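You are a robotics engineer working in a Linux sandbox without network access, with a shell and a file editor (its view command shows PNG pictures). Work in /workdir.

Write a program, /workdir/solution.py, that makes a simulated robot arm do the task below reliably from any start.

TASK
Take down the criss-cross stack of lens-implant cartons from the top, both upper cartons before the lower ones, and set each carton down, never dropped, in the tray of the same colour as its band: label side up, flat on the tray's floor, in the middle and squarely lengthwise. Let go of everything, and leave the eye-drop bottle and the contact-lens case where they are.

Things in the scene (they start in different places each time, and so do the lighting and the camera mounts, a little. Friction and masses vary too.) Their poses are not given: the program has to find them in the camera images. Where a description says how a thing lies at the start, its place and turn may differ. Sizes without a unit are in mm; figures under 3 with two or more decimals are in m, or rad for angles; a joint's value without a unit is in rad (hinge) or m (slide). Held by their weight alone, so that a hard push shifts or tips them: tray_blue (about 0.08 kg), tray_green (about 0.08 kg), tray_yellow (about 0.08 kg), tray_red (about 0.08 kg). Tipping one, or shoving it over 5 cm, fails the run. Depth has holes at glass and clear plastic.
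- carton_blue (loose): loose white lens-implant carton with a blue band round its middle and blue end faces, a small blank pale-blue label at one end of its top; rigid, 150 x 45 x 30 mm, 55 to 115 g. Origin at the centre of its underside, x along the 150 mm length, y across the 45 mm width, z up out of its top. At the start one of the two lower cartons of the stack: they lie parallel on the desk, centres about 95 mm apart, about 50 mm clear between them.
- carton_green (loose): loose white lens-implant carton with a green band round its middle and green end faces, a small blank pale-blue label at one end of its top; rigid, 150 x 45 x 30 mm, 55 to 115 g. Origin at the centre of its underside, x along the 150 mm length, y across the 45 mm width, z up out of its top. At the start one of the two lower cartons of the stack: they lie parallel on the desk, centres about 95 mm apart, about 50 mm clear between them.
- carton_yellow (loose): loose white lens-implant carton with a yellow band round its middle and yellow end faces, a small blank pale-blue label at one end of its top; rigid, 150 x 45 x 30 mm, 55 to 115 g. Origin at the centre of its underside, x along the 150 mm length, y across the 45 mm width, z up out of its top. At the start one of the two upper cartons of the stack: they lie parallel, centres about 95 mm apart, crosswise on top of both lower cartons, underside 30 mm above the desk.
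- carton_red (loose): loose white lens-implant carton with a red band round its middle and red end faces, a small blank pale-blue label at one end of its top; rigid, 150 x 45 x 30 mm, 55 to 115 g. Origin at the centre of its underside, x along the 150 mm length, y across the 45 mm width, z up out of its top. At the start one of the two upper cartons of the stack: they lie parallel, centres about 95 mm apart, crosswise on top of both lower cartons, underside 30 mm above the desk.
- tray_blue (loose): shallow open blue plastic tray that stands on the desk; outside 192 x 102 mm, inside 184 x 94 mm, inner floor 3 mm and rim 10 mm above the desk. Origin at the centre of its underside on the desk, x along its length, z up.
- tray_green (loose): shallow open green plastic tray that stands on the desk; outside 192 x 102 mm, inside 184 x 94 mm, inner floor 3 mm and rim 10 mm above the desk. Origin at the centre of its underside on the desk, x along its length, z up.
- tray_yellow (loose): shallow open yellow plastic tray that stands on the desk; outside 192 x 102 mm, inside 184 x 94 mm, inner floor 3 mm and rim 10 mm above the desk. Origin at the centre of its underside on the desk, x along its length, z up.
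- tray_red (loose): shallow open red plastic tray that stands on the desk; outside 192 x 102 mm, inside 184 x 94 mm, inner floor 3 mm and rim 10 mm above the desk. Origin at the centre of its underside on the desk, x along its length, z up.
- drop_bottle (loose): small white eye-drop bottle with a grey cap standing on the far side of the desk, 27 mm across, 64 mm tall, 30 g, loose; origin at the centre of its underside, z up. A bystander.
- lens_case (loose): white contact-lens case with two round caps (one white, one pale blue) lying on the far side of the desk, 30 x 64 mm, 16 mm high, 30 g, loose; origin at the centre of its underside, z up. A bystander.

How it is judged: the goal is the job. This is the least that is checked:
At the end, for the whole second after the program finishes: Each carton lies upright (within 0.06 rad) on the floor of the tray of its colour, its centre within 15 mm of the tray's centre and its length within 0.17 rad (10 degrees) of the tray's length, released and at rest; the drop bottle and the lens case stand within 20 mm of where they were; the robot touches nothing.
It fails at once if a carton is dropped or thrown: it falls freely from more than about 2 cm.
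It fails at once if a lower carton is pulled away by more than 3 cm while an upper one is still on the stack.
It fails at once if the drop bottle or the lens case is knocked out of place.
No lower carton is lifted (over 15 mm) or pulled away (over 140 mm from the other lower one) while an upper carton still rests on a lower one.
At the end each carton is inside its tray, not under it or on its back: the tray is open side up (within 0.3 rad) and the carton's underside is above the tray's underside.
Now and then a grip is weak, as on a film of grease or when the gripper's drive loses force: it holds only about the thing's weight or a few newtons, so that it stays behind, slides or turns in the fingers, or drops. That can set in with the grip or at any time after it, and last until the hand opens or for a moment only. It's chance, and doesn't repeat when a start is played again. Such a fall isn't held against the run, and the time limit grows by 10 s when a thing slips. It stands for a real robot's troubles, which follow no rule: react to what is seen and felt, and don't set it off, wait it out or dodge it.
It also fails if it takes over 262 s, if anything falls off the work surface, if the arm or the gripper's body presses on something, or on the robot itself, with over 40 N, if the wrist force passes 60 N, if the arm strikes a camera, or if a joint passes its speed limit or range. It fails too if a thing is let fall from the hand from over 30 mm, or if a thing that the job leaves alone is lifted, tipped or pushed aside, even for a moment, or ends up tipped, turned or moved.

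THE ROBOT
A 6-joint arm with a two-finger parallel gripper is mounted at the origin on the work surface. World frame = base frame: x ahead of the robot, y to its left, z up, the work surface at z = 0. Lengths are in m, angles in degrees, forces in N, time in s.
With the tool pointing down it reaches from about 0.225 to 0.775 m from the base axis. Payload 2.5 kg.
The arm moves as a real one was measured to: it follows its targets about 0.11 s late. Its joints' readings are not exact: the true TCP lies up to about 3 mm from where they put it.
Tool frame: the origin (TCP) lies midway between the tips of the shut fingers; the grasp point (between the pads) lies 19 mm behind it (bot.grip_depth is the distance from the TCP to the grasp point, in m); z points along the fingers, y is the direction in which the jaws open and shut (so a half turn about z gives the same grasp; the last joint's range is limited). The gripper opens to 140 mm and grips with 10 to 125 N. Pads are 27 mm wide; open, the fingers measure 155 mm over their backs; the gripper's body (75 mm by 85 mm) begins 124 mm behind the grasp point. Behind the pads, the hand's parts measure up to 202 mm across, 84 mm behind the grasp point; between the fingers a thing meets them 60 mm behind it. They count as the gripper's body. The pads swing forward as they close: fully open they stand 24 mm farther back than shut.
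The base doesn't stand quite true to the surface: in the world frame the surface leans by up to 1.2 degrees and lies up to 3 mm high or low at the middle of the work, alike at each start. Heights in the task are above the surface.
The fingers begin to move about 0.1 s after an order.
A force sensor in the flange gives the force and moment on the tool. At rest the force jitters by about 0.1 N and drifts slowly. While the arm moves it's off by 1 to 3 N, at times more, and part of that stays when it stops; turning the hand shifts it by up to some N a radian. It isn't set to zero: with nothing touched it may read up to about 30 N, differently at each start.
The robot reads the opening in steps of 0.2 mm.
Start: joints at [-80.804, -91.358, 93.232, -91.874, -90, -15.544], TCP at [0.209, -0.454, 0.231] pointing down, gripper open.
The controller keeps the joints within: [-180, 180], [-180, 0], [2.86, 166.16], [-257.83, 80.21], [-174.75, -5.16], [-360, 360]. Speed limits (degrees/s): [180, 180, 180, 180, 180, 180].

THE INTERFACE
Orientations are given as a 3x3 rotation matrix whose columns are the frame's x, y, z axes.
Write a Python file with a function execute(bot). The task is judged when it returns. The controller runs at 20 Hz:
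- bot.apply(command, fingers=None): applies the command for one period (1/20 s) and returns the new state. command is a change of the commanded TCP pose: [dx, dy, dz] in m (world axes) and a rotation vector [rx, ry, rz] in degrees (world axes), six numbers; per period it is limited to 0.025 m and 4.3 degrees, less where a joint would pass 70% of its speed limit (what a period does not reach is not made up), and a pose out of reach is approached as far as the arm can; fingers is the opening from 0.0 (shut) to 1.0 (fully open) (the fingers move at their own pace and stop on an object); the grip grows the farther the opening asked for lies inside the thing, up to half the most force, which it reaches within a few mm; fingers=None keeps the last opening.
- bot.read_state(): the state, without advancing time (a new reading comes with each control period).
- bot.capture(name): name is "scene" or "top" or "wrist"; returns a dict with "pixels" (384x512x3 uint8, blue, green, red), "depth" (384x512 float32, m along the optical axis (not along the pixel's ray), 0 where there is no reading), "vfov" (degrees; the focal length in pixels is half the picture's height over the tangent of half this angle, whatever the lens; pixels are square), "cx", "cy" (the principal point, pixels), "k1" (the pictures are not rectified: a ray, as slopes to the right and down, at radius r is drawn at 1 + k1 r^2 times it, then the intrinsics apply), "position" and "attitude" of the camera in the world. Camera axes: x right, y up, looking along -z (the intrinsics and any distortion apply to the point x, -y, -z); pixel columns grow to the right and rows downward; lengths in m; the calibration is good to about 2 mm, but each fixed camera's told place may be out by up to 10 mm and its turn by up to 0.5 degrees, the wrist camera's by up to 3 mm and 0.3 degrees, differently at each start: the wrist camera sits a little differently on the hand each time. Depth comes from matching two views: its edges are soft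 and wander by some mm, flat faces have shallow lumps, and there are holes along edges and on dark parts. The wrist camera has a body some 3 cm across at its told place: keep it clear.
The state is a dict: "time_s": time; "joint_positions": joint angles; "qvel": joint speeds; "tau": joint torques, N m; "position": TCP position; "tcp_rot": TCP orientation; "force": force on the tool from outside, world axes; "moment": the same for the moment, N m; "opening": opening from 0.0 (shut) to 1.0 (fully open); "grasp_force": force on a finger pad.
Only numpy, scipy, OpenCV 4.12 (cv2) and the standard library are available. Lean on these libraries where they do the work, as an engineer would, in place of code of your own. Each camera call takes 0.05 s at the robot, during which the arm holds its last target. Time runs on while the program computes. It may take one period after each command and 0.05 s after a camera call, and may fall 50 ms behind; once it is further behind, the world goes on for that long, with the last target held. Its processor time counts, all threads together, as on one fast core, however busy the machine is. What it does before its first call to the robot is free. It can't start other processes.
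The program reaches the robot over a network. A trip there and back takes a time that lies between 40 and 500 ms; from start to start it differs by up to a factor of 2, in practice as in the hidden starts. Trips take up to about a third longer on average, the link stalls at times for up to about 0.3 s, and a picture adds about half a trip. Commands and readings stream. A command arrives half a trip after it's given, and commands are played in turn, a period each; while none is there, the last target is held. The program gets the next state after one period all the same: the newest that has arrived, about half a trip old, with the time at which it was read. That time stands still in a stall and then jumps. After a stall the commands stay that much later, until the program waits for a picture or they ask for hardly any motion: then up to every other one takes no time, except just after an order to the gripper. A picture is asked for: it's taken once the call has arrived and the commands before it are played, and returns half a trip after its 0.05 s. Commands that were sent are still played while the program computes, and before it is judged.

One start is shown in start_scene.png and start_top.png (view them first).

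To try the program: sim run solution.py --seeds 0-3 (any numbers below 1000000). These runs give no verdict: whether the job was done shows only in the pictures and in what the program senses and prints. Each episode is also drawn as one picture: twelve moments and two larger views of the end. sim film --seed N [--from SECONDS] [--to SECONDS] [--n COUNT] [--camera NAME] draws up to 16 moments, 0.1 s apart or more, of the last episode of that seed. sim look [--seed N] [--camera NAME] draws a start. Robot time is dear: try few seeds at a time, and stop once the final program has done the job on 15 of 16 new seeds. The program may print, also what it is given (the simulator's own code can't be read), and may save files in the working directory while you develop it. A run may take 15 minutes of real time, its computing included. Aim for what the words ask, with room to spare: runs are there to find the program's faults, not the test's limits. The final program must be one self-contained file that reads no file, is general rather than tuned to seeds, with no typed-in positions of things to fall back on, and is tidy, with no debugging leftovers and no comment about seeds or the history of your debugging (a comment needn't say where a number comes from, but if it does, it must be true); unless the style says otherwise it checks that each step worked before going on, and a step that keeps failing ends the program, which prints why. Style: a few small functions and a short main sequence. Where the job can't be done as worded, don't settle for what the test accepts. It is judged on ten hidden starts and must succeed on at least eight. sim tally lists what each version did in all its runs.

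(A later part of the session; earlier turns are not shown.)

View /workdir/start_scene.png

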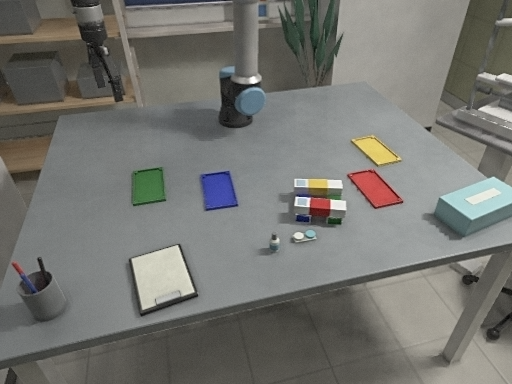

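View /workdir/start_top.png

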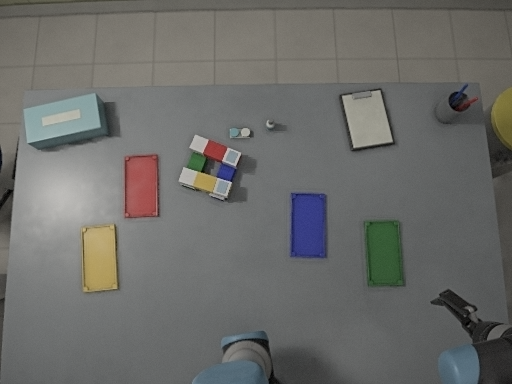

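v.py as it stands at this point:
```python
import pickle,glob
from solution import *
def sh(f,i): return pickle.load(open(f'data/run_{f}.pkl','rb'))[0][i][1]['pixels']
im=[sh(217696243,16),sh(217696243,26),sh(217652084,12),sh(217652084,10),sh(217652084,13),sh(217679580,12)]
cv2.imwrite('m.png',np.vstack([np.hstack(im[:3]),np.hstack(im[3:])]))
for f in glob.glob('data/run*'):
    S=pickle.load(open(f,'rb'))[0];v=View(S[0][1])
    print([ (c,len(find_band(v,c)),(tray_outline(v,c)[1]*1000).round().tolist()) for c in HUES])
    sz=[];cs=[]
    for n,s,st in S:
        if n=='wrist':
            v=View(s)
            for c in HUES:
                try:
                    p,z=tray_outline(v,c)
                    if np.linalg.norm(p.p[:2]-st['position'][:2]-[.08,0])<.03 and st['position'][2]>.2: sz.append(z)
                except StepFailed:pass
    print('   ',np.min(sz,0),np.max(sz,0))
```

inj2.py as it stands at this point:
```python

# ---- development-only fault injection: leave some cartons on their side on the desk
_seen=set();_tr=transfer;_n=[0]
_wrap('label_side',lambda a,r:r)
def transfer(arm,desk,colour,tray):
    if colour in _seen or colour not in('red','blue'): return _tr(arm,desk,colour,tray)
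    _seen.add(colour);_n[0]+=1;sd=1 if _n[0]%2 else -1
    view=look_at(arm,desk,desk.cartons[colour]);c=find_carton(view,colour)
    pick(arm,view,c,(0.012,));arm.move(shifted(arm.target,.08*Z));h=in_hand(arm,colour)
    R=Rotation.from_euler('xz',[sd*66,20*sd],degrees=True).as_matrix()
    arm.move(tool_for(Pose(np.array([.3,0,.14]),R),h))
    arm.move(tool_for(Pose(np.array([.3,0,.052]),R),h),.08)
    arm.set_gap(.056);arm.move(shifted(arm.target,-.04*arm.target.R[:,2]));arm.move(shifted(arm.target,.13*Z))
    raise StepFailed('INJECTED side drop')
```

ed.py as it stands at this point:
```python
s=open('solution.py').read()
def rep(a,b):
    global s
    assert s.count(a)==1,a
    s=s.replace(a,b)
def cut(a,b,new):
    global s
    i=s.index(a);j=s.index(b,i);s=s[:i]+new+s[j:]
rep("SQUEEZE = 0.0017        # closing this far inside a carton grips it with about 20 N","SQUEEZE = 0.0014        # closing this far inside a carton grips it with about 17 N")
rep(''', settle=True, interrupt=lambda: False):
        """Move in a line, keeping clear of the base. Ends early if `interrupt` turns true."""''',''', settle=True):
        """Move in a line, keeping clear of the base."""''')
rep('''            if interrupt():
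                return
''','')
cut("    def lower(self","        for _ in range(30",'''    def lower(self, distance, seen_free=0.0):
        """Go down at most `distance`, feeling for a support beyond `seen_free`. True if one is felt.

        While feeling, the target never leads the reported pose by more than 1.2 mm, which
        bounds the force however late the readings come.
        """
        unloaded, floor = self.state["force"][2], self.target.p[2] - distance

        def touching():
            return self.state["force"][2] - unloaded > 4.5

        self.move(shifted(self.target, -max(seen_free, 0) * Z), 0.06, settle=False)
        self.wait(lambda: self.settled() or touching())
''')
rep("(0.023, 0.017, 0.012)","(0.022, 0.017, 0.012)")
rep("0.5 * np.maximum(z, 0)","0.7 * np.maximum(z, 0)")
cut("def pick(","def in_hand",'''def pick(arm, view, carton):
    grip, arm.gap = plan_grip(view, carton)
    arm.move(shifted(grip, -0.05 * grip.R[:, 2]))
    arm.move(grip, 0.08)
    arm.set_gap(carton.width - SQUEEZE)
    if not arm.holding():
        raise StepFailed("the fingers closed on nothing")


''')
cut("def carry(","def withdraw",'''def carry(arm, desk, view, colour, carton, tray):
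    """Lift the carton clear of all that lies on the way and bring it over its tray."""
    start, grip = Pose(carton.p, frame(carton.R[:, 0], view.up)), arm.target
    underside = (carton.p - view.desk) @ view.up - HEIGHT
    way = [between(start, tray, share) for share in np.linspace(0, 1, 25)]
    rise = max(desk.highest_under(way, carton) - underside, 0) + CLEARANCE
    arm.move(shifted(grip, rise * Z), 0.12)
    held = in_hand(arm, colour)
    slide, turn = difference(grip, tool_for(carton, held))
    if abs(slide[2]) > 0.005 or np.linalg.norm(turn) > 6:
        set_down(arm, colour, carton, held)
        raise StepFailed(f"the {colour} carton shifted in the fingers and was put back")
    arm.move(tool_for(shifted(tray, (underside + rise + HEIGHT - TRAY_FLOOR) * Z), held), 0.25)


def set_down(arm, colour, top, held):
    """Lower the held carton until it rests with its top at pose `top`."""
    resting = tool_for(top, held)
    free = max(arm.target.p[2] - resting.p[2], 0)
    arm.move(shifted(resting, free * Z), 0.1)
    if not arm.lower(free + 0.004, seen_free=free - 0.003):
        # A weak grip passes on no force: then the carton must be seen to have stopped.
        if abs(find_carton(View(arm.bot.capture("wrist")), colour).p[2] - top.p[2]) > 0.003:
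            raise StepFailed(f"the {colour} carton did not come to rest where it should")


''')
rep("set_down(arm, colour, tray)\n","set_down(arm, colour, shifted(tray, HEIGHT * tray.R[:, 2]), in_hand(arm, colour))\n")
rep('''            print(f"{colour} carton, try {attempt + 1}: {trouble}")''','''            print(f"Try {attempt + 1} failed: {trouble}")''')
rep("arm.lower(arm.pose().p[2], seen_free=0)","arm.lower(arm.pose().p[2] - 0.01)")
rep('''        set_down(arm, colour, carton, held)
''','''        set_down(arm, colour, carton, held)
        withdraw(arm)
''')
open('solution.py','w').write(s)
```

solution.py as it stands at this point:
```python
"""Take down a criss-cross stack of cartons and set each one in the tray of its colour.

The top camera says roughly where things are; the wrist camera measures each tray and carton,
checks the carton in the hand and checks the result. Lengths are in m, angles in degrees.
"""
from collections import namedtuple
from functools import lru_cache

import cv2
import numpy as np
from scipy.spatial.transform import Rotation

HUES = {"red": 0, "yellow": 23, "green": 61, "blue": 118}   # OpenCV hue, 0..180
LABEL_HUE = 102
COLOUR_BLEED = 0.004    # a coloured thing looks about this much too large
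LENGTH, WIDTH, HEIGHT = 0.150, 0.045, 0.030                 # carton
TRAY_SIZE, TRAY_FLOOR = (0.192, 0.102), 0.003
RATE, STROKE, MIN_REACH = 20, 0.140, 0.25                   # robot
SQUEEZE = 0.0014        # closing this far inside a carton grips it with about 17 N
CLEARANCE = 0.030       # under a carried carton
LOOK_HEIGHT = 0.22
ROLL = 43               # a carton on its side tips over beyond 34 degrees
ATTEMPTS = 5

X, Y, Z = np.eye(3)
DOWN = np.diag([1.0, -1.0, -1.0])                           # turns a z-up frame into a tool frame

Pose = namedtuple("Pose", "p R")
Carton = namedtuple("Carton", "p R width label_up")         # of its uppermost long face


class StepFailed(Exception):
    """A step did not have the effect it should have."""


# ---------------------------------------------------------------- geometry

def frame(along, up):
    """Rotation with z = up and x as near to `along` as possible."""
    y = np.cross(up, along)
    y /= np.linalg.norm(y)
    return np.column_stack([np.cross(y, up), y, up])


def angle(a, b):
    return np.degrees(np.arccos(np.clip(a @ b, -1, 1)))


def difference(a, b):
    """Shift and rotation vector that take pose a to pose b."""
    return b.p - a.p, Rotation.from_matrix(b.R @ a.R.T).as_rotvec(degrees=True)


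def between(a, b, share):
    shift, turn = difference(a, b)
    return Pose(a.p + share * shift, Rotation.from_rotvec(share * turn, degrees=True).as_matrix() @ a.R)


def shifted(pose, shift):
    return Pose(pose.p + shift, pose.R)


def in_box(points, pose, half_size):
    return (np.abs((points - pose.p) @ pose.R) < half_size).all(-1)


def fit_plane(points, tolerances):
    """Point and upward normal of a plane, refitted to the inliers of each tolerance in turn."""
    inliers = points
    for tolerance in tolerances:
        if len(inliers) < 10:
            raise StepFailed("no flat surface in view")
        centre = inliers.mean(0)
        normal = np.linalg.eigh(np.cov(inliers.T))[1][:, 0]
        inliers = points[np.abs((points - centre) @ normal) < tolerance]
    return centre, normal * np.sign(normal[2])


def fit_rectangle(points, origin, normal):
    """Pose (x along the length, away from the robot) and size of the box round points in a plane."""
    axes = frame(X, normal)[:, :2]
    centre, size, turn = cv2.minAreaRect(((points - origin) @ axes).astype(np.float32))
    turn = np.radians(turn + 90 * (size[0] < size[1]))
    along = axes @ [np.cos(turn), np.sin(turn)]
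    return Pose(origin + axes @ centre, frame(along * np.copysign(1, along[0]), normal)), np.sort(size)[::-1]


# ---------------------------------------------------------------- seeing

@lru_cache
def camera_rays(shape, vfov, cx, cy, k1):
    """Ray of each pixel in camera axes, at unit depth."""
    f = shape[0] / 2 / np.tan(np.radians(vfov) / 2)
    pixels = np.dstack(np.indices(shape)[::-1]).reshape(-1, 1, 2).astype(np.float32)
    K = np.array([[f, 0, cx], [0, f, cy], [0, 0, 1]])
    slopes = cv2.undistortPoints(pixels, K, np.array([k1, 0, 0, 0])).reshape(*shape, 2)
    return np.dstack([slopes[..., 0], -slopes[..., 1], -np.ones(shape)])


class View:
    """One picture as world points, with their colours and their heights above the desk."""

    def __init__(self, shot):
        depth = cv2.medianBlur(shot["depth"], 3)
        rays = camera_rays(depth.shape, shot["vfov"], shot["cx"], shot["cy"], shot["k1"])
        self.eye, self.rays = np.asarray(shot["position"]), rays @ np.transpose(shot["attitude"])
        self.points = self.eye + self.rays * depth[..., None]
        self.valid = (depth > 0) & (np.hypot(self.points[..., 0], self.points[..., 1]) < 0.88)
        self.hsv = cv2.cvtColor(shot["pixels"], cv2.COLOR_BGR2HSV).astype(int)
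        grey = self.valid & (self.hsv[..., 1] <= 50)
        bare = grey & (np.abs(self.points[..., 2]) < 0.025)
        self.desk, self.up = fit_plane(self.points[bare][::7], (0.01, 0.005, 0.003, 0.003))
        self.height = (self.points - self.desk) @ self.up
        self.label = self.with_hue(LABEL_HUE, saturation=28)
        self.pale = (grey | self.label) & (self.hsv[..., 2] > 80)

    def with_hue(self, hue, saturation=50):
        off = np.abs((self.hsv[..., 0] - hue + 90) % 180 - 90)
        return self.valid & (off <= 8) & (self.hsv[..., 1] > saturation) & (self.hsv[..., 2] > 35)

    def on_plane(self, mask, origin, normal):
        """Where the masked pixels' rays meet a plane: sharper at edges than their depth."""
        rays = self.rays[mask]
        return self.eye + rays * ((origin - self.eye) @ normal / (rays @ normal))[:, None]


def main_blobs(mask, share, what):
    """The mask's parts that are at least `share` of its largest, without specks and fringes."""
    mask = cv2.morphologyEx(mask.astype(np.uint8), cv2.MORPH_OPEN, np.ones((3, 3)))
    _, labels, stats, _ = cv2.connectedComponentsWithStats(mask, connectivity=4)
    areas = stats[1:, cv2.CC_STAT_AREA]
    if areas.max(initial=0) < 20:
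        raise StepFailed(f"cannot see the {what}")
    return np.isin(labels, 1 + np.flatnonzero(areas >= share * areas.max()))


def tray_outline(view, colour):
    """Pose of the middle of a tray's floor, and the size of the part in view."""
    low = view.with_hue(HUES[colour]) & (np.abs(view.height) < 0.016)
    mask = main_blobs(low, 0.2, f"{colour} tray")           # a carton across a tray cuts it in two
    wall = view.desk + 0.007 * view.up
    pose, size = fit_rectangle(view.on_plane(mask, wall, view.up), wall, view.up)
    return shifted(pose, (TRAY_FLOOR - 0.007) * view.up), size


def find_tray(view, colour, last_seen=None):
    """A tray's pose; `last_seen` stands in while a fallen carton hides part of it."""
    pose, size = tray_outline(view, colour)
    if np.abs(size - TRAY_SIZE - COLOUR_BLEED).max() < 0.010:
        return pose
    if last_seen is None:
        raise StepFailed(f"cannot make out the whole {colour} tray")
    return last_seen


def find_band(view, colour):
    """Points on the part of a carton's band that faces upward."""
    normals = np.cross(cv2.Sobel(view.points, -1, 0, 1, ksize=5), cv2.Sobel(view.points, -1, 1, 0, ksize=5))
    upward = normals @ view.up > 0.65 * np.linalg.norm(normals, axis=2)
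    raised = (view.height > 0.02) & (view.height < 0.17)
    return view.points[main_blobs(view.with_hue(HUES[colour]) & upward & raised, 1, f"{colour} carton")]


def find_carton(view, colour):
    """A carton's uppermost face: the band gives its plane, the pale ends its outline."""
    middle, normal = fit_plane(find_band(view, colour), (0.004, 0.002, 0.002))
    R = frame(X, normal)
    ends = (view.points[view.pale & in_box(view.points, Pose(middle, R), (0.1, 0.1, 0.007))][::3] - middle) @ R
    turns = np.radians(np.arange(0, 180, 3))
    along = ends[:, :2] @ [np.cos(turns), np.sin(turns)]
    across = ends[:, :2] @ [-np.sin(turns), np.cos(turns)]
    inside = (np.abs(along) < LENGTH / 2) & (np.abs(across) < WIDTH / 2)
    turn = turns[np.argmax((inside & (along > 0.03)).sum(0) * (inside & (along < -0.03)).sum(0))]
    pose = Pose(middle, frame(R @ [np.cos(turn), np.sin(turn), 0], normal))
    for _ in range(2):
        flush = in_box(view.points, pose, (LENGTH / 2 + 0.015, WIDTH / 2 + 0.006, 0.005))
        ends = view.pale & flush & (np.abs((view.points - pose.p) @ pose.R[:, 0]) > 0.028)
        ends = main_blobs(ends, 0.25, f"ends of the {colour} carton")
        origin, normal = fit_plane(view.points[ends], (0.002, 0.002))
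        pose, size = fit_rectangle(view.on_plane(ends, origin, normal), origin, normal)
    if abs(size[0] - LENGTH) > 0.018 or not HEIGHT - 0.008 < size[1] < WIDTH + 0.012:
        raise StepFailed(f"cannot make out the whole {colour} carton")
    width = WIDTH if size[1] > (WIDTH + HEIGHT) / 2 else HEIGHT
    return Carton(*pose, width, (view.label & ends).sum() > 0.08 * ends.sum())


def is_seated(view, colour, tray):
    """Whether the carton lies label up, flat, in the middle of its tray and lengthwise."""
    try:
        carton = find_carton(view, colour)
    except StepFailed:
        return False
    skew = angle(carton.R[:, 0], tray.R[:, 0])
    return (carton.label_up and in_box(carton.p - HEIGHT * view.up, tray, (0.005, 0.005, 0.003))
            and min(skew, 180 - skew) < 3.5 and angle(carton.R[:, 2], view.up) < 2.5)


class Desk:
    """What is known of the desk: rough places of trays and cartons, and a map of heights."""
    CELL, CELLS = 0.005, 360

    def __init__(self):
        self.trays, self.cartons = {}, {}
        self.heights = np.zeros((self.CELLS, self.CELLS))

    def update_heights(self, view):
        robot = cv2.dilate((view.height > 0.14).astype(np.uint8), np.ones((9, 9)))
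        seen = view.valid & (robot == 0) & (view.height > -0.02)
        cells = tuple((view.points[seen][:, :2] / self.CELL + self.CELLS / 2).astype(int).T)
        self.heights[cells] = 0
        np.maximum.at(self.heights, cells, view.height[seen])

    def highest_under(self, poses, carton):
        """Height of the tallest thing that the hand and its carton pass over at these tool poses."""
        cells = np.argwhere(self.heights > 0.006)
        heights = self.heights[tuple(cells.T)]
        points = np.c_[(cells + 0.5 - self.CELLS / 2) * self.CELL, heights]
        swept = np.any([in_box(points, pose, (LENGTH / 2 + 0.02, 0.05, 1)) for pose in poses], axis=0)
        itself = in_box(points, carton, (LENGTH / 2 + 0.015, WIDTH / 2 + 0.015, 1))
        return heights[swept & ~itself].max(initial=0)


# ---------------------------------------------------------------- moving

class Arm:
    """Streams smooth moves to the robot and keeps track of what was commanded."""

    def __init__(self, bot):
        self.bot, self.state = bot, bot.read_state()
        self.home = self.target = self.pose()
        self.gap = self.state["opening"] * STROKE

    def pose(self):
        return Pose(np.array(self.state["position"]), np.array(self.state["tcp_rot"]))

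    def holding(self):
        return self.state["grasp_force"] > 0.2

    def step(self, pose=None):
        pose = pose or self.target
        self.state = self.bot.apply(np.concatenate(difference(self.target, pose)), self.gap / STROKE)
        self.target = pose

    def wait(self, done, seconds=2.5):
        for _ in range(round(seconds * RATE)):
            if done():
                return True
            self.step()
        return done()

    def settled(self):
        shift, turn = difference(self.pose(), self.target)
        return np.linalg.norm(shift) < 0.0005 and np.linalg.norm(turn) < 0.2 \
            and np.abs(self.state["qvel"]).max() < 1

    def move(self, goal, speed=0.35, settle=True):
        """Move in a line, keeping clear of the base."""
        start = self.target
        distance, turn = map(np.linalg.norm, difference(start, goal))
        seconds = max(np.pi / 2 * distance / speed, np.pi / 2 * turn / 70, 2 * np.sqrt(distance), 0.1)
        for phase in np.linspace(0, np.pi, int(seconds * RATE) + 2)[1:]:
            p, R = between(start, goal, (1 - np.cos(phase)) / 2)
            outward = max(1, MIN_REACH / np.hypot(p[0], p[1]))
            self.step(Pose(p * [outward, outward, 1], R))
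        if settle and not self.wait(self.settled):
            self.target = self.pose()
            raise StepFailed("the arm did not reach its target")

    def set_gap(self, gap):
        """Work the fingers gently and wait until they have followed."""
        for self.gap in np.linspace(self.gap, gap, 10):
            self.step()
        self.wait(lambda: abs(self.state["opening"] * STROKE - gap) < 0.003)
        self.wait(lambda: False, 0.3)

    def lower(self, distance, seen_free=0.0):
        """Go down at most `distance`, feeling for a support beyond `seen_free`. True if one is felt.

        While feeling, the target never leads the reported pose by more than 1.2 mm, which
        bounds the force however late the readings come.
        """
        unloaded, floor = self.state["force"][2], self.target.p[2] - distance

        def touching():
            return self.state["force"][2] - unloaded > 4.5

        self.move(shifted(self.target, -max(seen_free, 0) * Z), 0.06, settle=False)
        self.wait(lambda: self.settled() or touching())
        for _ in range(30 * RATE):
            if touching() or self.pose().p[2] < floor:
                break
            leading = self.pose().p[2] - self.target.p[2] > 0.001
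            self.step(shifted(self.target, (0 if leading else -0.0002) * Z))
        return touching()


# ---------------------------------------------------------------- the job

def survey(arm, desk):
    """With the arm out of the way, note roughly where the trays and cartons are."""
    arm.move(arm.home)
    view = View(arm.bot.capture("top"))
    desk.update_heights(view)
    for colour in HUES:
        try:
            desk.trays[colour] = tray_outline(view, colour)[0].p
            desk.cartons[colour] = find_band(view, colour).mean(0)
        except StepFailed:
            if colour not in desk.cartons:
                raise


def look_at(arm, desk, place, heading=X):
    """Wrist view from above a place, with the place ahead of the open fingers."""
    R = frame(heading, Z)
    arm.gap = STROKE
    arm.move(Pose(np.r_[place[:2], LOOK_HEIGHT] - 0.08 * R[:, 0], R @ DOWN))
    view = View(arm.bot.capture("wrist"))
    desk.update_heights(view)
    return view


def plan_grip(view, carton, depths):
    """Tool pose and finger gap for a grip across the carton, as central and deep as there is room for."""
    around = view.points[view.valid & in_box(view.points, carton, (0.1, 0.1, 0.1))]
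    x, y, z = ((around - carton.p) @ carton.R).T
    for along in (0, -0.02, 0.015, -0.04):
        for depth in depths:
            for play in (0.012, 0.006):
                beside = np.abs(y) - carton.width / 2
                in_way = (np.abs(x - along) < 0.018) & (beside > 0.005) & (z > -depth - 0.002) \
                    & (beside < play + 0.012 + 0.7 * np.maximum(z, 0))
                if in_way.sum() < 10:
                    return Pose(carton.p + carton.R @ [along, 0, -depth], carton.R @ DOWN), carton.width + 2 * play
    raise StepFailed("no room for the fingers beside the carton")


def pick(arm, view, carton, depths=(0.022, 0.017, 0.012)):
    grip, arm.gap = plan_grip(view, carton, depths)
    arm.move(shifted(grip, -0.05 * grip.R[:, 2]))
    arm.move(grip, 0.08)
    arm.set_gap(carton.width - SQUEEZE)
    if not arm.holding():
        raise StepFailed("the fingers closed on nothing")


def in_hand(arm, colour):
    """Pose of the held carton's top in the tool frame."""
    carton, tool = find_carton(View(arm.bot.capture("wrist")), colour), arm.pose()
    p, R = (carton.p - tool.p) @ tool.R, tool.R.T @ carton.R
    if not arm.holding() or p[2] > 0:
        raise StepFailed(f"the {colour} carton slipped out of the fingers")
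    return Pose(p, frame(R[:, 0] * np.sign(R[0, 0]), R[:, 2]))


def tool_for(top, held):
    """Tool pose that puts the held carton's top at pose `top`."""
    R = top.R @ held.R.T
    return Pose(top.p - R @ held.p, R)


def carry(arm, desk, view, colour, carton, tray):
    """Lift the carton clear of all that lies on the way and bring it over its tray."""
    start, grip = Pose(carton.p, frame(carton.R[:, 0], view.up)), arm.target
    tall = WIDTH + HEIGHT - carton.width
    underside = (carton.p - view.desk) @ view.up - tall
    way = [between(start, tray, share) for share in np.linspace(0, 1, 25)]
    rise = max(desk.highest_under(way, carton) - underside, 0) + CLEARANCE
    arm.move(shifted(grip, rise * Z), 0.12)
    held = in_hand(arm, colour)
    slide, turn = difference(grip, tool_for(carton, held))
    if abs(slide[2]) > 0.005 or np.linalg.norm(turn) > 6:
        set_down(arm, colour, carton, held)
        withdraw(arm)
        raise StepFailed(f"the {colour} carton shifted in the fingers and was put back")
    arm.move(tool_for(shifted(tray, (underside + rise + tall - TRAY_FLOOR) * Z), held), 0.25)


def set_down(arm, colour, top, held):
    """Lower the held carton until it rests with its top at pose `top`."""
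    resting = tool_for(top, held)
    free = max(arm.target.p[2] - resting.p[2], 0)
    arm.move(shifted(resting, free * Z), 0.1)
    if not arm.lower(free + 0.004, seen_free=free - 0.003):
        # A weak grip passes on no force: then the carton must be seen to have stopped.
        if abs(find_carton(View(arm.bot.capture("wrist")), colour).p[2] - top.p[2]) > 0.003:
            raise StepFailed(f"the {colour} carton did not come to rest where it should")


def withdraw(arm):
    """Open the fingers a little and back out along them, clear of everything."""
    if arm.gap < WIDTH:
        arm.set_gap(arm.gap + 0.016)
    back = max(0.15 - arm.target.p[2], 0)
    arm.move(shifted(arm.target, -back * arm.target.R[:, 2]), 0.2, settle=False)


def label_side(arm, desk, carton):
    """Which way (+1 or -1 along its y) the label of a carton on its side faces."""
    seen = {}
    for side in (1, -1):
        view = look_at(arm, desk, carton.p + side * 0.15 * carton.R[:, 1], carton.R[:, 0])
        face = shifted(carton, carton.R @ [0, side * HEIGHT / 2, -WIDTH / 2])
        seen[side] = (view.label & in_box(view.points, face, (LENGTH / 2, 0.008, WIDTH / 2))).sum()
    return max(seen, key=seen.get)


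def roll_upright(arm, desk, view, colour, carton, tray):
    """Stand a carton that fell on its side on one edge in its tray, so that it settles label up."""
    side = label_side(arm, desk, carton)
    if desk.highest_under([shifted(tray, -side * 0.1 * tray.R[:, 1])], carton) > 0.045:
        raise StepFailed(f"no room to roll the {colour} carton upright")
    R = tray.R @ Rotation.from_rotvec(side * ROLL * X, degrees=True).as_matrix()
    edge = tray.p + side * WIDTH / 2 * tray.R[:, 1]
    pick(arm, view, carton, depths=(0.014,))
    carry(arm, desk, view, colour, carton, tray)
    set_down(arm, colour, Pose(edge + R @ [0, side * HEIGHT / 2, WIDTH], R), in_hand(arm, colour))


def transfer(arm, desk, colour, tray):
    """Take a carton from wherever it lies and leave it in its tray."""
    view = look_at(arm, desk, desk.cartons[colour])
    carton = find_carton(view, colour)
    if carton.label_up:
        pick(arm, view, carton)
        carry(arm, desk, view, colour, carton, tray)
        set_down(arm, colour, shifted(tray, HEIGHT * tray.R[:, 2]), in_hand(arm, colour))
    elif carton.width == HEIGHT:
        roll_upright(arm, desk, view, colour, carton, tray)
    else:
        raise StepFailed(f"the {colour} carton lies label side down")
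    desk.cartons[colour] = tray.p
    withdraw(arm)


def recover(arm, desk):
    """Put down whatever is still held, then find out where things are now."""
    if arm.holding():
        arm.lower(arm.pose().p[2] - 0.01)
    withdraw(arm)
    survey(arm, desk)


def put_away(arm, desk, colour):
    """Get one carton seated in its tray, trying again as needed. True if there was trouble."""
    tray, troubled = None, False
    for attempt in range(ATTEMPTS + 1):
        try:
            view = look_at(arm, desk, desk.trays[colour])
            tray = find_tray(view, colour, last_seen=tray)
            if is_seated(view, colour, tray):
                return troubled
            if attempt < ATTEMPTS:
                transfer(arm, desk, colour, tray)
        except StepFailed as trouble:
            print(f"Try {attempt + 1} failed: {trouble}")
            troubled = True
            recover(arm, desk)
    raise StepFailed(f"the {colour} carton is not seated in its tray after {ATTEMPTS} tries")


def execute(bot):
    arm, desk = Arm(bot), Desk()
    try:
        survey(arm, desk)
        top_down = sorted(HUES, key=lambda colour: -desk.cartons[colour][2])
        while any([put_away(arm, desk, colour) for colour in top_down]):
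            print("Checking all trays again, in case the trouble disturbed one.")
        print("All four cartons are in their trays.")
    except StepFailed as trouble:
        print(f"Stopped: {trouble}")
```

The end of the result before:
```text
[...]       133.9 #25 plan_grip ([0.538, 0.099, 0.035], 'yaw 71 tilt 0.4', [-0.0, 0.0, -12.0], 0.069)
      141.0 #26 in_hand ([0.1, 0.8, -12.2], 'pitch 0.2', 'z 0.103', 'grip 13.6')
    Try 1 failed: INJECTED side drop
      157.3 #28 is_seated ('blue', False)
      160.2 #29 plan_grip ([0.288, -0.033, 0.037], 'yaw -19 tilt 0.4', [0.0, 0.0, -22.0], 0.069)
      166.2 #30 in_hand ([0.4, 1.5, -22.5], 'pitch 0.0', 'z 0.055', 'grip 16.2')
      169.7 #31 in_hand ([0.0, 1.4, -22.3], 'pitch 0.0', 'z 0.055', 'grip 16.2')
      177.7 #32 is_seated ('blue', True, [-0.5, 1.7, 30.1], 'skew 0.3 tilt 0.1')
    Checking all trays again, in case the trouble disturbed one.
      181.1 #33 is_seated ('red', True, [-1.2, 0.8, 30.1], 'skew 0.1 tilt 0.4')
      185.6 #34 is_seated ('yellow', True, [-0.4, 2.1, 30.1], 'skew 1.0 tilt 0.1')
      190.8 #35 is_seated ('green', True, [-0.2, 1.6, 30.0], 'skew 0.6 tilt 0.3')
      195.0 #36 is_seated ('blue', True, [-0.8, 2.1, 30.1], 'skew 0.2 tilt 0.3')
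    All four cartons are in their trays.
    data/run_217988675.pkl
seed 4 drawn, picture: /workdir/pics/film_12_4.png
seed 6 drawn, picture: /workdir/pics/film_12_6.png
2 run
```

```bash
cd /workdir; sed -i 's/sd\*66/sd*65/; s/np.array(\[.3,0,.052\]),R),h),.08)/np.array([.3,0,.046]),R),h),.08);print("touch",arm.lower(.012))/' inj2.py
cat solution.py hook.py inj2.py > devi.py; sim run devi.py --seeds 7
```

```text
seed 7: ran (208.98 s, 2.99 s of it while the program computed)
  peaks (forces smoothed over 0.04 s; joint_speed as a share of its limit): {'wrist_N': 40.3, 'joint_speed': 0.61}
  printed:
      3.6 #1 is_seated ('red', False)
      7.2 #2 plan_grip ([0.516, 0.09, 0.063], 'yaw 82 tilt 0.8', [-0.0, 0.0, -12.0], 0.069)
      14.5 #3 in_hand ([-0.5, -0.5, -12.7], 'pitch 0.2', 'z 0.131', 'grip 14.4')
    touch True
    Try 1 failed: INJECTED side drop
      34.5 #5 is_seated ('red', False)
      42.3 #8 label_side -1
      42.3 #8 plan_grip ([0.299, 0.002, 0.049], 'yaw 20 tilt 0.8', [0.0, -0.0, -14.0], 0.054)
      49.1 #9 in_hand ([0.8, -0.3, -15.1], 'pitch 0.0', 'z 0.124', 'grip 14.7')
      53.0 #10 in_hand ([0.8, -0.4, -14.9], 'pitch 0.1', 'z 0.126', 'grip 14.7')
      63.9 #11 is_seated ('red', True, [-0.8, 1.8, 30.1], 'skew 0.9 tilt 0.1')
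      68.3 #12 is_seated ('yellow', False)
      70.8 #13 plan_grip ([0.421, 0.105, 0.063], 'yaw 85 tilt 0.6', [-0.0, 0.0, -22.0], 0.069)
      77.8 #14 in_hand ([-0.4, -0.8, -22.7], 'pitch 0.3', 'z 0.073', 'grip 16.7')
      81.0 #15 in_hand ([-1.2, -0.3, -22.5], 'pitch 0.2', 'z 0.070', 'grip 16.7')
      89.1 #16 is_seated ('yellow', True, [-0.5, 0.4, 30.1], 'skew 0.2 tilt 0.1')
      91.8 #17 is_seated ('green', False)
      95.1 #18 plan_grip ([0.463, 0.054, 0.033], 'yaw -6 tilt 0.9', [0.0, 0.0, -22.0], 0.069)
    Try 1 failed: the green carton slipped out of the fingers
      112.7 #21 is_seated ('green', False)
      115.9 #22 plan_grip ([0.463, 0.054, 0.033], 'yaw -6 tilt 0.7', [0.0, 0.0, -22.0], 0.069)
      122.3 #23 in_hand ([1.2, 0.1, -22.9], 'pitch 0.1', 'z 0.072', 'grip 16.8')
      126.3 #24 in_hand ([0.3, -0.6, -22.8], 'pitch 0.1', 'z 0.069', 'grip 16.8')
      134.4 #25 is_seated ('green', True, [0.2, 0.6, 30.1], 'skew 0.2 tilt 0.1')
      138.7 #26 is_seated ('blue', False)
      141.7 #27 plan_grip ([0.474, 0.146, 0.033], 'yaw -6 tilt 0.7', [-0.0, -0.0, -12.0], 0.069)
      147.7 #28 in_hand ([-0.2, -0.6, -12.8], 'pitch 0.1', 'z 0.100', 'grip 14.4')
    touch True
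    Try 1 failed: INJECTED side drop
      167.2 #30 is_seated ('blue', False)
      174.5 #33 label_side 1
      174.5 #33 plan_grip ([0.298, -0.001, 0.049], 'yaw -19 tilt 0.7', [0.0, 0.0, -14.0], 0.054)
      180.9 #34 in_hand ([1.9, -0.5, -15.0], 'pitch 0.1', 'z 0.076', 'grip 14.6')
      183.9 #35 in_hand ([1.5, -0.4, -14.9], 'pitch 0.1', 'z 0.075', 'grip 14.6')
      193.2 #36 is_seated ('blue', True, [-1.0, -0.4, 30.1], 'skew 0.4 tilt 0.2')
    Checking all trays again, in case the trouble disturbed one.
      195.9 #37 is_seated ('red', True, [-1.0, 1.4, 30.1], 'skew 0.1 tilt 0.2')
      200.4 #38 is_seated ('yellow', True, [-0.2, 0.4, 30.1], 'skew 0.1 tilt 0.1')
      203.1 #39 is_seated ('green', True, [0.4, 0.2, 30.2], 'skew 0.1 tilt 0.1')
      207.3 #40 is_seated ('blue', True, [-0.4, -0.3, 30.1], 'skew 0.5 tilt 0.4')
    All four cartons are in their trays.
    data/run_218215455.pkl
seed 7 drawn, picture: /workdir/pics/film_13_7.png
1 run
```

```bash
cd /workdir; python3 - <<'E'
import pickle,numpy as np
S,L=pickle.load(open('data/run_218215455.pkl','rb'))
t=np.array([l[0]['time_s'] for l in L]);f=np.array([l[0]['force'][2] for l in L]);f-=np.median(f)
for a in range(0,208,4):
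    m=(t>=a)&(t<a+4)
    if f[m].max()>8: print(a,t[m][f[m].argmax()],f[m].max().round(1))
E
sim film --seed 7 --from 186 --to 192.5 --n 12 --camera scene; sim film --seed 7 --from 170 --to 193 --n 12 --camera wrist
```

```text
24 25.475 39.7
84 85.2417 10.1
116 119.925 9.3
128 130.625 11.9
156 158.05 32.6
188 189.225 14.9
picture: /workdir/pics/part_1_7.png
picture: /workdir/pics/part_2_7.png
```

View /workdir/pics/part_2_7.png

```bash
cd /workdir; sed -n '225,460p' solution.py
```

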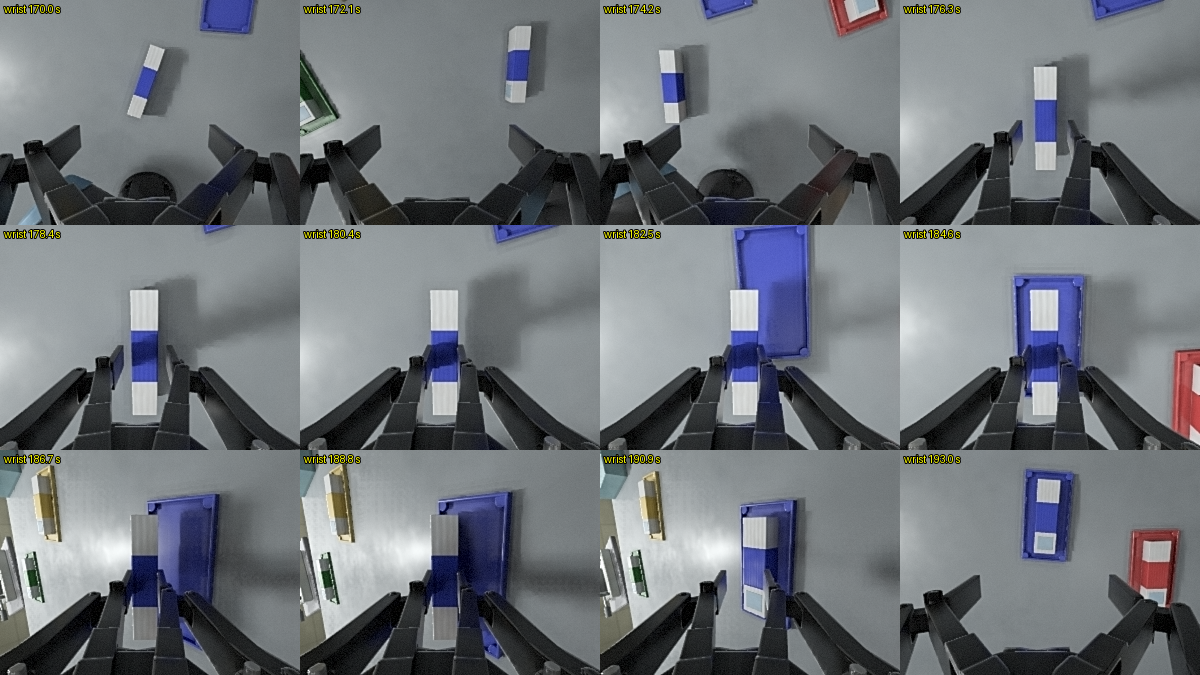

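```text
class Arm:
    """Streams smooth moves to the robot and keeps track of what was commanded."""

    def __init__(self, bot):
        self.bot, self.state = bot, bot.read_state()
        self.home = self.target = self.pose()
        self.gap = self.state["opening"] * STROKE

    def pose(self):
        return Pose(np.array(self.state["position"]), np.array(self.state["tcp_rot"]))

    def holding(self):
        return self.state["grasp_force"] > 0.2

    def step(self, pose=None):
        pose = pose or self.target
        self.state = self.bot.apply(np.concatenate(difference(self.target, pose)), self.gap / STROKE)
        self.target = pose

    def wait(self, done, seconds=2.5):
        for _ in range(round(seconds * RATE)):
            if done():
                return True
            self.step()
        return done()

    def settled(self):
        shift, turn = difference(self.pose(), self.target)
        return np.linalg.norm(shift) < 0.0005 and np.linalg.norm(turn) < 0.2 \
            and np.abs(self.state["qvel"]).max() < 1

    def move(self, goal, speed=0.35, settle=True):
        """Move in a line, keeping clear of the base."""
        start = self.target
        distance, turn = map(np.linalg.norm, difference(start, goal))
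        seconds = max(np.pi / 2 * distance / speed, np.pi / 2 * turn / 70, 2 * np.sqrt(distance), 0.1)
        for phase in np.linspace(0, np.pi, int(seconds * RATE) + 2)[1:]:
            p, R = between(start, goal, (1 - np.cos(phase)) / 2)
            outward = max(1, MIN_REACH / np.hypot(p[0], p[1]))
            self.step(Pose(p * [outward, outward, 1], R))
        if settle and not self.wait(self.settled):
            self.target = self.pose()
            raise StepFailed("the arm did not reach its target")

    def set_gap(self, gap):
        """Work the fingers gently and wait until they have followed."""
        for self.gap in np.linspace(self.gap, gap, 10):
            self.step()
        self.wait(lambda: abs(self.state["opening"] * STROKE - gap) < 0.003)
        self.wait(lambda: False, 0.3)

    def lower(self, distance, seen_free=0.0):
        """Go down at most `distance`, feeling for a support beyond `seen_free`. True if one is felt.

        While feeling, the target never leads the reported pose by more than 1.2 mm, which
        bounds the force however late the readings come.
        """
        unloaded, floor = self.state["force"][2], self.target.p[2] - distance

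        def touching():
            return self.state["force"][2] - unloaded > 4.5

        self.move(shifted(self.target, -max(seen_free, 0) * Z), 0.06, settle=False)
        self.wait(lambda: self.settled() or touching())
        for _ in range(30 * RATE):
            if touching() or self.pose().p[2] < floor:
                break
            leading = self.pose().p[2] - self.target.p[2] > 0.001
            self.step(shifted(self.target, (0 if leading else -0.0002) * Z))
        return touching()


# ---------------------------------------------------------------- the job

def survey(arm, desk):
    """With the arm out of the way, note roughly where the trays and cartons are."""
    arm.move(arm.home)
    view = View(arm.bot.capture("top"))
    desk.update_heights(view)
    for colour in HUES:
        try:
            desk.trays[colour] = tray_outline(view, colour)[0].p
            desk.cartons[colour] = find_band(view, colour).mean(0)
        except StepFailed:
            if colour not in desk.cartons:
                raise


def look_at(arm, desk, place, heading=X):
    """Wrist view from above a place, with the place ahead of the open fingers."""
    R = frame(heading, Z)
    arm.gap = STROKE
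    arm.move(Pose(np.r_[place[:2], LOOK_HEIGHT] - 0.08 * R[:, 0], R @ DOWN))
    view = View(arm.bot.capture("wrist"))
    desk.update_heights(view)
    return view


def plan_grip(view, carton, depths):
    """Tool pose and finger gap for a grip across the carton, as central and deep as there is room for."""
    around = view.points[view.valid & in_box(view.points, carton, (0.1, 0.1, 0.1))]
    x, y, z = ((around - carton.p) @ carton.R).T
    for along in (0, -0.02, 0.015, -0.04):
        for depth in depths:
            for play in (0.012, 0.006):
                beside = np.abs(y) - carton.width / 2
                in_way = (np.abs(x - along) < 0.018) & (beside > 0.005) & (z > -depth - 0.002) \
                    & (beside < play + 0.012 + 0.7 * np.maximum(z, 0))
                if in_way.sum() < 10:
                    return Pose(carton.p + carton.R @ [along, 0, -depth], carton.R @ DOWN), carton.width + 2 * play
    raise StepFailed("no room for the fingers beside the carton")


def pick(arm, view, carton, depths=(0.022, 0.017, 0.012)):
    grip, arm.gap = plan_grip(view, carton, depths)
    arm.move(shifted(grip, -0.05 * grip.R[:, 2]))
    arm.move(grip, 0.08)
    arm.set_gap(carton.width - SQUEEZE)
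    if not arm.holding():
        raise StepFailed("the fingers closed on nothing")


def in_hand(arm, colour):
    """Pose of the held carton's top in the tool frame."""
    carton, tool = find_carton(View(arm.bot.capture("wrist")), colour), arm.pose()
    p, R = (carton.p - tool.p) @ tool.R, tool.R.T @ carton.R
    if not arm.holding() or p[2] > 0:
        raise StepFailed(f"the {colour} carton slipped out of the fingers")
    return Pose(p, frame(R[:, 0] * np.sign(R[0, 0]), R[:, 2]))


def tool_for(top, held):
    """Tool pose that puts the held carton's top at pose `top`."""
    R = top.R @ held.R.T
    return Pose(top.p - R @ held.p, R)


def carry(arm, desk, view, colour, carton, tray):
    """Lift the carton clear of all that lies on the way and bring it over its tray."""
    start, grip = Pose(carton.p, frame(carton.R[:, 0], view.up)), arm.target
    tall = WIDTH + HEIGHT - carton.width
    underside = (carton.p - view.desk) @ view.up - tall
    way = [between(start, tray, share) for share in np.linspace(0, 1, 25)]
    rise = max(desk.highest_under(way, carton) - underside, 0) + CLEARANCE
    arm.move(shifted(grip, rise * Z), 0.12)
    held = in_hand(arm, colour)
    slide, turn = difference(grip, tool_for(carton, held))
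    if abs(slide[2]) > 0.005 or np.linalg.norm(turn) > 6:
        set_down(arm, colour, carton, held)
        withdraw(arm)
        raise StepFailed(f"the {colour} carton shifted in the fingers and was put back")
    arm.move(tool_for(shifted(tray, (underside + rise + tall - TRAY_FLOOR) * Z), held), 0.25)


def set_down(arm, colour, top, held):
    """Lower the held carton until it rests with its top at pose `top`."""
    resting = tool_for(top, held)
    free = max(arm.target.p[2] - resting.p[2], 0)
    arm.move(shifted(resting, free * Z), 0.1)
    if not arm.lower(free + 0.004, seen_free=free - 0.003):
        # A weak grip passes on no force: then the carton must be seen to have stopped.
        if abs(find_carton(View(arm.bot.capture("wrist")), colour).p[2] - top.p[2]) > 0.003:
            raise StepFailed(f"the {colour} carton did not come to rest where it should")


def withdraw(arm):
    """Open the fingers a little and back out along them, clear of everything."""
    if arm.gap < WIDTH:
        arm.set_gap(arm.gap + 0.016)
    back = max(0.15 - arm.target.p[2], 0)
    arm.move(shifted(arm.target, -back * arm.target.R[:, 2]), 0.2, settle=False)


def label_side(arm, desk, carton):
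    """Which way (+1 or -1 along its y) the label of a carton on its side faces."""
    seen = {}
    for side in (1, -1):
        view = look_at(arm, desk, carton.p + side * 0.15 * carton.R[:, 1], carton.R[:, 0])
        face = shifted(carton, carton.R @ [0, side * HEIGHT / 2, -WIDTH / 2])
        seen[side] = (view.label & in_box(view.points, face, (LENGTH / 2, 0.008, WIDTH / 2))).sum()
    return max(seen, key=seen.get)


def roll_upright(arm, desk, view, colour, carton, tray):
    """Stand a carton that fell on its side on one edge in its tray, so that it settles label up."""
    side = label_side(arm, desk, carton)
    if desk.highest_under([shifted(tray, -side * 0.1 * tray.R[:, 1])], carton) > 0.045:
        raise StepFailed(f"no room to roll the {colour} carton upright")
    R = tray.R @ Rotation.from_rotvec(side * ROLL * X, degrees=True).as_matrix()
    edge = tray.p + side * WIDTH / 2 * tray.R[:, 1]
    pick(arm, view, carton, depths=(0.014,))
    carry(arm, desk, view, colour, carton, tray)
    set_down(arm, colour, Pose(edge + R @ [0, side * HEIGHT / 2, WIDTH], R), in_hand(arm, colour))


def transfer(arm, desk, colour, tray):
    """Take a carton from wherever it lies and leave it in its tray."""
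    view = look_at(arm, desk, desk.cartons[colour])
    carton = find_carton(view, colour)
    if carton.label_up:
        pick(arm, view, carton)
        carry(arm, desk, view, colour, carton, tray)
        set_down(arm, colour, shifted(tray, HEIGHT * tray.R[:, 2]), in_hand(arm, colour))
    elif carton.width == HEIGHT:
        roll_upright(arm, desk, view, colour, carton, tray)
    else:
        raise StepFailed(f"the {colour} carton lies label side down")
    desk.cartons[colour] = tray.p
    withdraw(arm)


def recover(arm, desk):
    """Put down whatever is still held, then find out where things are now."""
    if arm.holding():
        arm.lower(arm.pose().p[2] - 0.01)
    withdraw(arm)
    survey(arm, desk)


def put_away(arm, desk, colour):
    """Get one carton seated in its tray, trying again as needed. True if there was trouble."""
    tray, troubled = None, False
    for attempt in range(ATTEMPTS + 1):
        try:
            view = look_at(arm, desk, desk.trays[colour])
            tray = find_tray(view, colour, last_seen=tray)
            if is_seated(view, colour, tray):
                return troubled
            if attempt < ATTEMPTS:
                transfer(arm, desk, colour, tray)
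        except StepFailed as trouble:
            print(f"Try {attempt + 1} failed: {trouble}")
            troubled = True
            recover(arm, desk)
    raise StepFailed(f"the {colour} carton is not seated in its tray after {ATTEMPTS} tries")
```

```bash
cd /workdir; cat > ed3.py <<'E'
exec(open('ed.py').read().split('rep("SQUEEZE')[0])
rep("-0.05 * grip.R[:, 2]","-0.06 * grip.R[:, 2]")
rep('''    carton, tool = find_carton(View(arm.bot.capture("wrist")), colour), arm.pose()
    p, R = (carton.p - tool.p) @ tool.R, tool.R.T @ carton.R
    if not arm.holding() or p[2] > 0:
        raise StepFailed(f"the {colour} carton slipped out of the fingers")
    return Pose(p, frame(R[:, 0] * np.sign(R[0, 0]), R[:, 2]))
''','''    if arm.holding():
        carton, tool = find_carton(View(arm.bot.capture("wrist")), colour), arm.pose()
        p, R = (carton.p - tool.p) @ tool.R, tool.R.T @ carton.R
        if p[2] < 0:
            return Pose(p, frame(R[:, 0] * np.sign(R[0, 0]), R[:, 2]))
    raise StepFailed(f"the {colour} carton slipped out of the fingers")
''')
rep('''        except StepFailed:
            if colour not in desk.cartons:
''','''        except StepFailed:
            if colour not in desk.cartons:                  # hidden for now: keep its last place
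''')
open('solution.py','w').write(s)
E
python3 ed3.py
cat > v.py <<'E'
import pickle,glob
from solution import *
for f in glob.glob('data/run*'):
    S=pickle.load(open(f,'rb'))[0];o=[]
    for n,s,st in S:
        if n!='wrist' or st['position'][2]<.2: continue
        v=View(s)
        for c in HUES:
            try:k=find_carton(v,c)
            except StepFailed: continue
            if np.linalg.norm(k.p[:2]-st['position'][:2]-[.08,0])>.04 or k.width!=WIDTH: continue
            e=sorted([tuple(np.median(v.hsv[in_box(v.points,shifted(k,sg*.052*k.R[:,0]),(.01,.01,.005))],0)[[1,0,2]]) for sg in(1,-1)])
            b=np.median(v.hsv[in_box(v.points,k,(.02,.015,.005))],0)
            o.append([*e[0],*e[1],b[1],k.label_up])
    o=np.array(o);print(len(o),o.min(0),o.max(0))
E
python3 v.py
cat > inj3.py <<'E'

# ---- development-only fault injection: momentary slips in the lift, and one drop on the tray's edge
_seen=set();_inj={};_carry=carry
def carry(arm,desk,view,colour,carton,tray):
    if colour not in _seen:
        _seen.add(colour)
        if colour in('red','green'): _inj.update(z=0)
        if colour=='blue':
            _carry(arm,desk,view,colour,carton,Pose(tray.p+.075*tray.R[:,0],frame(tray.R[:,1]+.1*tray.R[:,0],Z)));arm.move(shifted(arm.target,(.03-arm.target.p[2])*Z));arm.set_gap(.05);arm.gap=.044;return
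    _carry(arm,desk,view,colour,carton,tray)
_ap=_Rec.apply
def _ap2(s,c,f=None):
    if _inj:
        _inj['z']+=c[2];f=.046/.14
        if _inj['z']>.007:_inj.clear()
    return _ap(s,c,f)
_Rec.apply=_ap2
E
cat solution.py hook.py inj3.py > devi.py; sim run devi.py --seeds 11
```

```text
15 [  1.  60. 174.  42. 101. 165. 102.   1.] [  3.  90. 195.  46. 102. 181. 162.   1.]
13 [  3.  60. 177.  44. 101. 165. 100.   1.] [  4.  90. 188.  47. 101. 179. 161.   1.]
13 [  3.  60. 175.  44. 101. 149. 106.   1.] [  4.  90. 186.  47. 101. 175. 164.   1.]
8 [  4.  75. 199.  38. 100. 182.  97.   1.] [  5.  83. 212.  45. 101. 201. 147.   1.]
13 [  1.  30. 188.  42. 101. 178. 107.   1.] [  4.  90. 201.  45. 102. 193. 154.   1.]
14 [  3.  60. 176.  44. 101. 149. 106.   1.] [  4.  90. 186.  47. 101. 189. 164.   1.]
14 [  4.  75. 198.  38. 100. 182.  97.   1.] [  5.  83. 211.  45. 101. 201. 147.   1.]
13 [  1.  30. 186.  40. 101. 172. 103.   1.] [  1.  90. 199.  44. 102. 192. 162.   1.]
13 [  1.  50. 194.  37. 100. 180.  89.   1.] [  4.  90. 209.  45. 102. 198. 142.   1.]
8 [  3.  60. 178.  44. 101. 165. 100.   1.] [  4.  90. 188.  47. 101. 179. 160.   1.]
seed 11: ran (211.14 s, 3.19 s of it while the program computed)
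  peaks (forces smoothed over 0.04 s; joint_speed as a share of its limit): {'wrist_N': 13.61, 'joint_speed': 0.48}
  printed:
      3.7 #1 is_seated ('red', False)
      7.4 #2 plan_grip ([0.661, -0.115, 0.064], 'yaw 85 tilt 0.9', [0.0, -0.0, -22.0], 0.069)
      15.4 #3 in_hand ([0.5, 1.8, -11.8], 'pitch -0.1', 'z 0.099', 'grip 14.3')
    Try 1 failed: the red carton shifted in the fingers and was put back
      30.4 #5 is_seated ('red', False)
      33.8 #6 plan_grip ([0.656, -0.114, 0.064], 'yaw 85 tilt 0.8', [-0.0, 0.0, -22.0], 0.069)
      42.0 #7 in_hand ([0.0, 1.5, -21.8], 'pitch -0.1', 'z 0.102', 'grip 16.7')
      46.0 #8 in_hand ([-0.1, 1.5, -21.7], 'pitch -0.0', 'z 0.105', 'grip 16.7')
      56.2 #9 is_seated ('red', True, [-1.6, -0.0, 29.9], 'skew 0.1 tilt 0.2')
      62.0 #10 is_seated ('yellow', False)
      66.2 #11 plan_grip ([0.565, -0.097, 0.064], 'yaw 80 tilt 0.9', [-0.0, 0.0, -22.0], 0.069)
      74.1 #12 in_hand ([0.3, 1.2, -21.8], 'pitch -0.1', 'z 0.073', 'grip 16.7')
      79.2 #13 in_hand ([-0.0, 1.6, -21.6], 'pitch -0.1', 'z 0.070', 'grip 16.7')
      88.9 #14 is_seated ('yellow', True, [-1.0, -0.2, 29.9], 'skew 0.2 tilt 0.2')
      91.3 #15 is_seated ('green', False)
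      95.2 #16 plan_grip ([0.605, -0.153, 0.035], 'yaw -7 tilt 0.5', [0.0, 0.0, -22.0], 0.069)
      102.2 #17 in_hand ([0.9, 1.4, -12.9], 'pitch 0.2', 'z 0.074', 'grip 14.6')
    Try 1 failed: the green carton shifted in the fingers and was put back
      118.4 #19 is_seated ('green', False)
      122.2 #20 plan_grip ([0.604, -0.153, 0.035], 'yaw -6 tilt 0.8', [0.0, -0.0, -22.0], 0.069)
      129.4 #21 in_hand ([1.4, 1.5, -21.8], 'pitch 0.2', 'z 0.074', 'grip 16.7')
      134.1 #22 in_hand ([1.3, 1.4, -21.8], 'pitch 0.2', 'z 0.072', 'grip 16.7')
      143.3 #23 is_seated ('green', True, [-1.4, -1.2, 30.0], 'skew 0.6 tilt 0.1')
      147.5 #24 is_seated ('blue', False)
      150.0 #25 plan_grip ([0.617, -0.059, 0.034], 'yaw -7 tilt 0.6', [0.0, 0.0, -22.0], 0.069)
      157.1 #26 in_hand ([1.4, 1.3, -21.9], 'pitch 0.1', 'z 0.052', 'grip 16.7')
    Try 1 failed: the blue carton slipped out of the fingers
      172.0 #28 is_seated ('blue', False, [68.3, 0.5, 36.9], 'skew 86.3 tilt 0.2')
      174.2 #29 plan_grip ([0.56, -0.274, 0.046], 'yaw 77 tilt 0.8', [-0.0, -0.0, -22.0], 0.069)
      182.0 #30 in_hand ([1.0, 1.4, -21.9], 'pitch -0.0', 'z 0.054', 'grip 16.7')
      185.4 #31 in_hand ([0.5, 1.4, -21.8], 'pitch -0.0', 'z 0.054', 'grip 16.7')
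      194.6 #32 is_seated ('blue', True, [-0.3, -1.1, 30.1], 'skew 0.3 tilt 0.1')
    Checking all trays again, in case the trouble disturbed one.
      197.2 #33 is_seated ('red', True, [-1.8, 0.2, 29.9], 'skew 0.3 tilt 0.0')
      203.0 #34 is_seated ('yellow', True, [-1.1, 0.1, 30.0], 'skew 0.1 tilt 0.1')
      205.4 #35 is_seated ('green', True, [-1.0, -0.5, 29.9], 'skew 0.9 tilt 0.1')
      209.4 #36 is_seated ('blue', True, [-1.1, -0.8, 30.0], 'skew 0.0 tilt 0.0')
    All four cartons are in their trays.
    data/run_218515254.pkl
seed 11 drawn, picture: /workdir/pics/film_14_11.png
1 run
```

```bash
cd /workdir; sed -i 's/saturation=28/saturation=22/' solution.py; sim run solution.py --seeds 100-103; sim run solution.py --seeds 104-107
```

```text
seed 100: ran (112.96 s, 0.25 s of it while the program computed)
  peaks (forces smoothed over 0.04 s; joint_speed as a share of its limit): {'wrist_N': 12.64, 'joint_speed': 0.5}
  printed:
    All four cartons are in their trays.
seed 101: ran (118.82 s, 0.3 s of it while the program computed)
  peaks (forces smoothed over 0.04 s; joint_speed as a share of its limit): {'wrist_N': 13.6, 'joint_speed': 0.49}
  printed:
    All four cartons are in their trays.
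seed 102: ran (101.5 s, 0.39 s of it while the program computed)
  peaks (forces smoothed over 0.04 s; joint_speed as a share of its limit): {'wrist_N': 11.82, 'joint_speed': 0.49}
  printed:
    All four cartons are in their trays.
seed 103: ran (172.49 s, 0.42 s of it while the program computed)
  peaks (forces smoothed over 0.04 s; joint_speed as a share of its limit): {'wrist_N': 15.27, 'joint_speed': 0.46}
  printed:
    Try 1 failed: the blue carton slipped out of the fingers
    Try 2 failed: the blue carton slipped out of the fingers
    Checking all trays again, in case the trouble disturbed one.
    All four cartons are in their trays.
seed 100 drawn, picture: /workdir/pics/film_18_100.png
seed 101 drawn, picture: /workdir/pics/film_18_101.png
seed 102 drawn, picture: /workdir/pics/film_18_102.png
seed 103 drawn, picture: /workdir/pics/film_18_103.png
4 run
seed 104: ran (102.97 s, 0.26 s of it while the program computed)
  peaks (forces smoothed over 0.04 s; joint_speed as a share of its limit): {'wrist_N': 16.95, 'joint_speed': 0.47}
  printed:
    All four cartons are in their trays.
seed 105: ran (155.45 s, 0.47 s of it while the program computed)
  peaks (forces smoothed over 0.04 s; joint_speed as a share of its limit): {'wrist_N': 16.6, 'joint_speed': 0.48}
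  printed:
    Try 1 failed: the blue carton slipped out of the fingers
    Checking all trays again, in case the trouble disturbed one.
    All four cartons are in their trays.
seed 106: ran (108.45 s, 0.51 s of it while the program computed)
  peaks (forces smoothed over 0.04 s; joint_speed as a share of its limit): {'wrist_N': 14.0, 'joint_speed': 0.45}
  printed:
    All four cartons are in their trays.
seed 107: ran (159.11 s, 0.37 s of it while the program computed)
  peaks (forces smoothed over 0.04 s; joint_speed as a share of its limit): {'wrist_N': 14.59, 'joint_speed': 0.5}
  printed:
    Try 1 failed: the yellow carton slipped out of the fingers
    Checking all trays again, in case the trouble disturbed one.
    All four cartons are in their trays.
seed 104 drawn, picture: /workdir/pics/film_22_104.png
seed 105 drawn, picture: /workdir/pics/film_22_105.png
seed 106 drawn, picture: /workdir/pics/film_22_106.png
seed 107 drawn, picture: /workdir/pics/film_22_107.png
4 run
```

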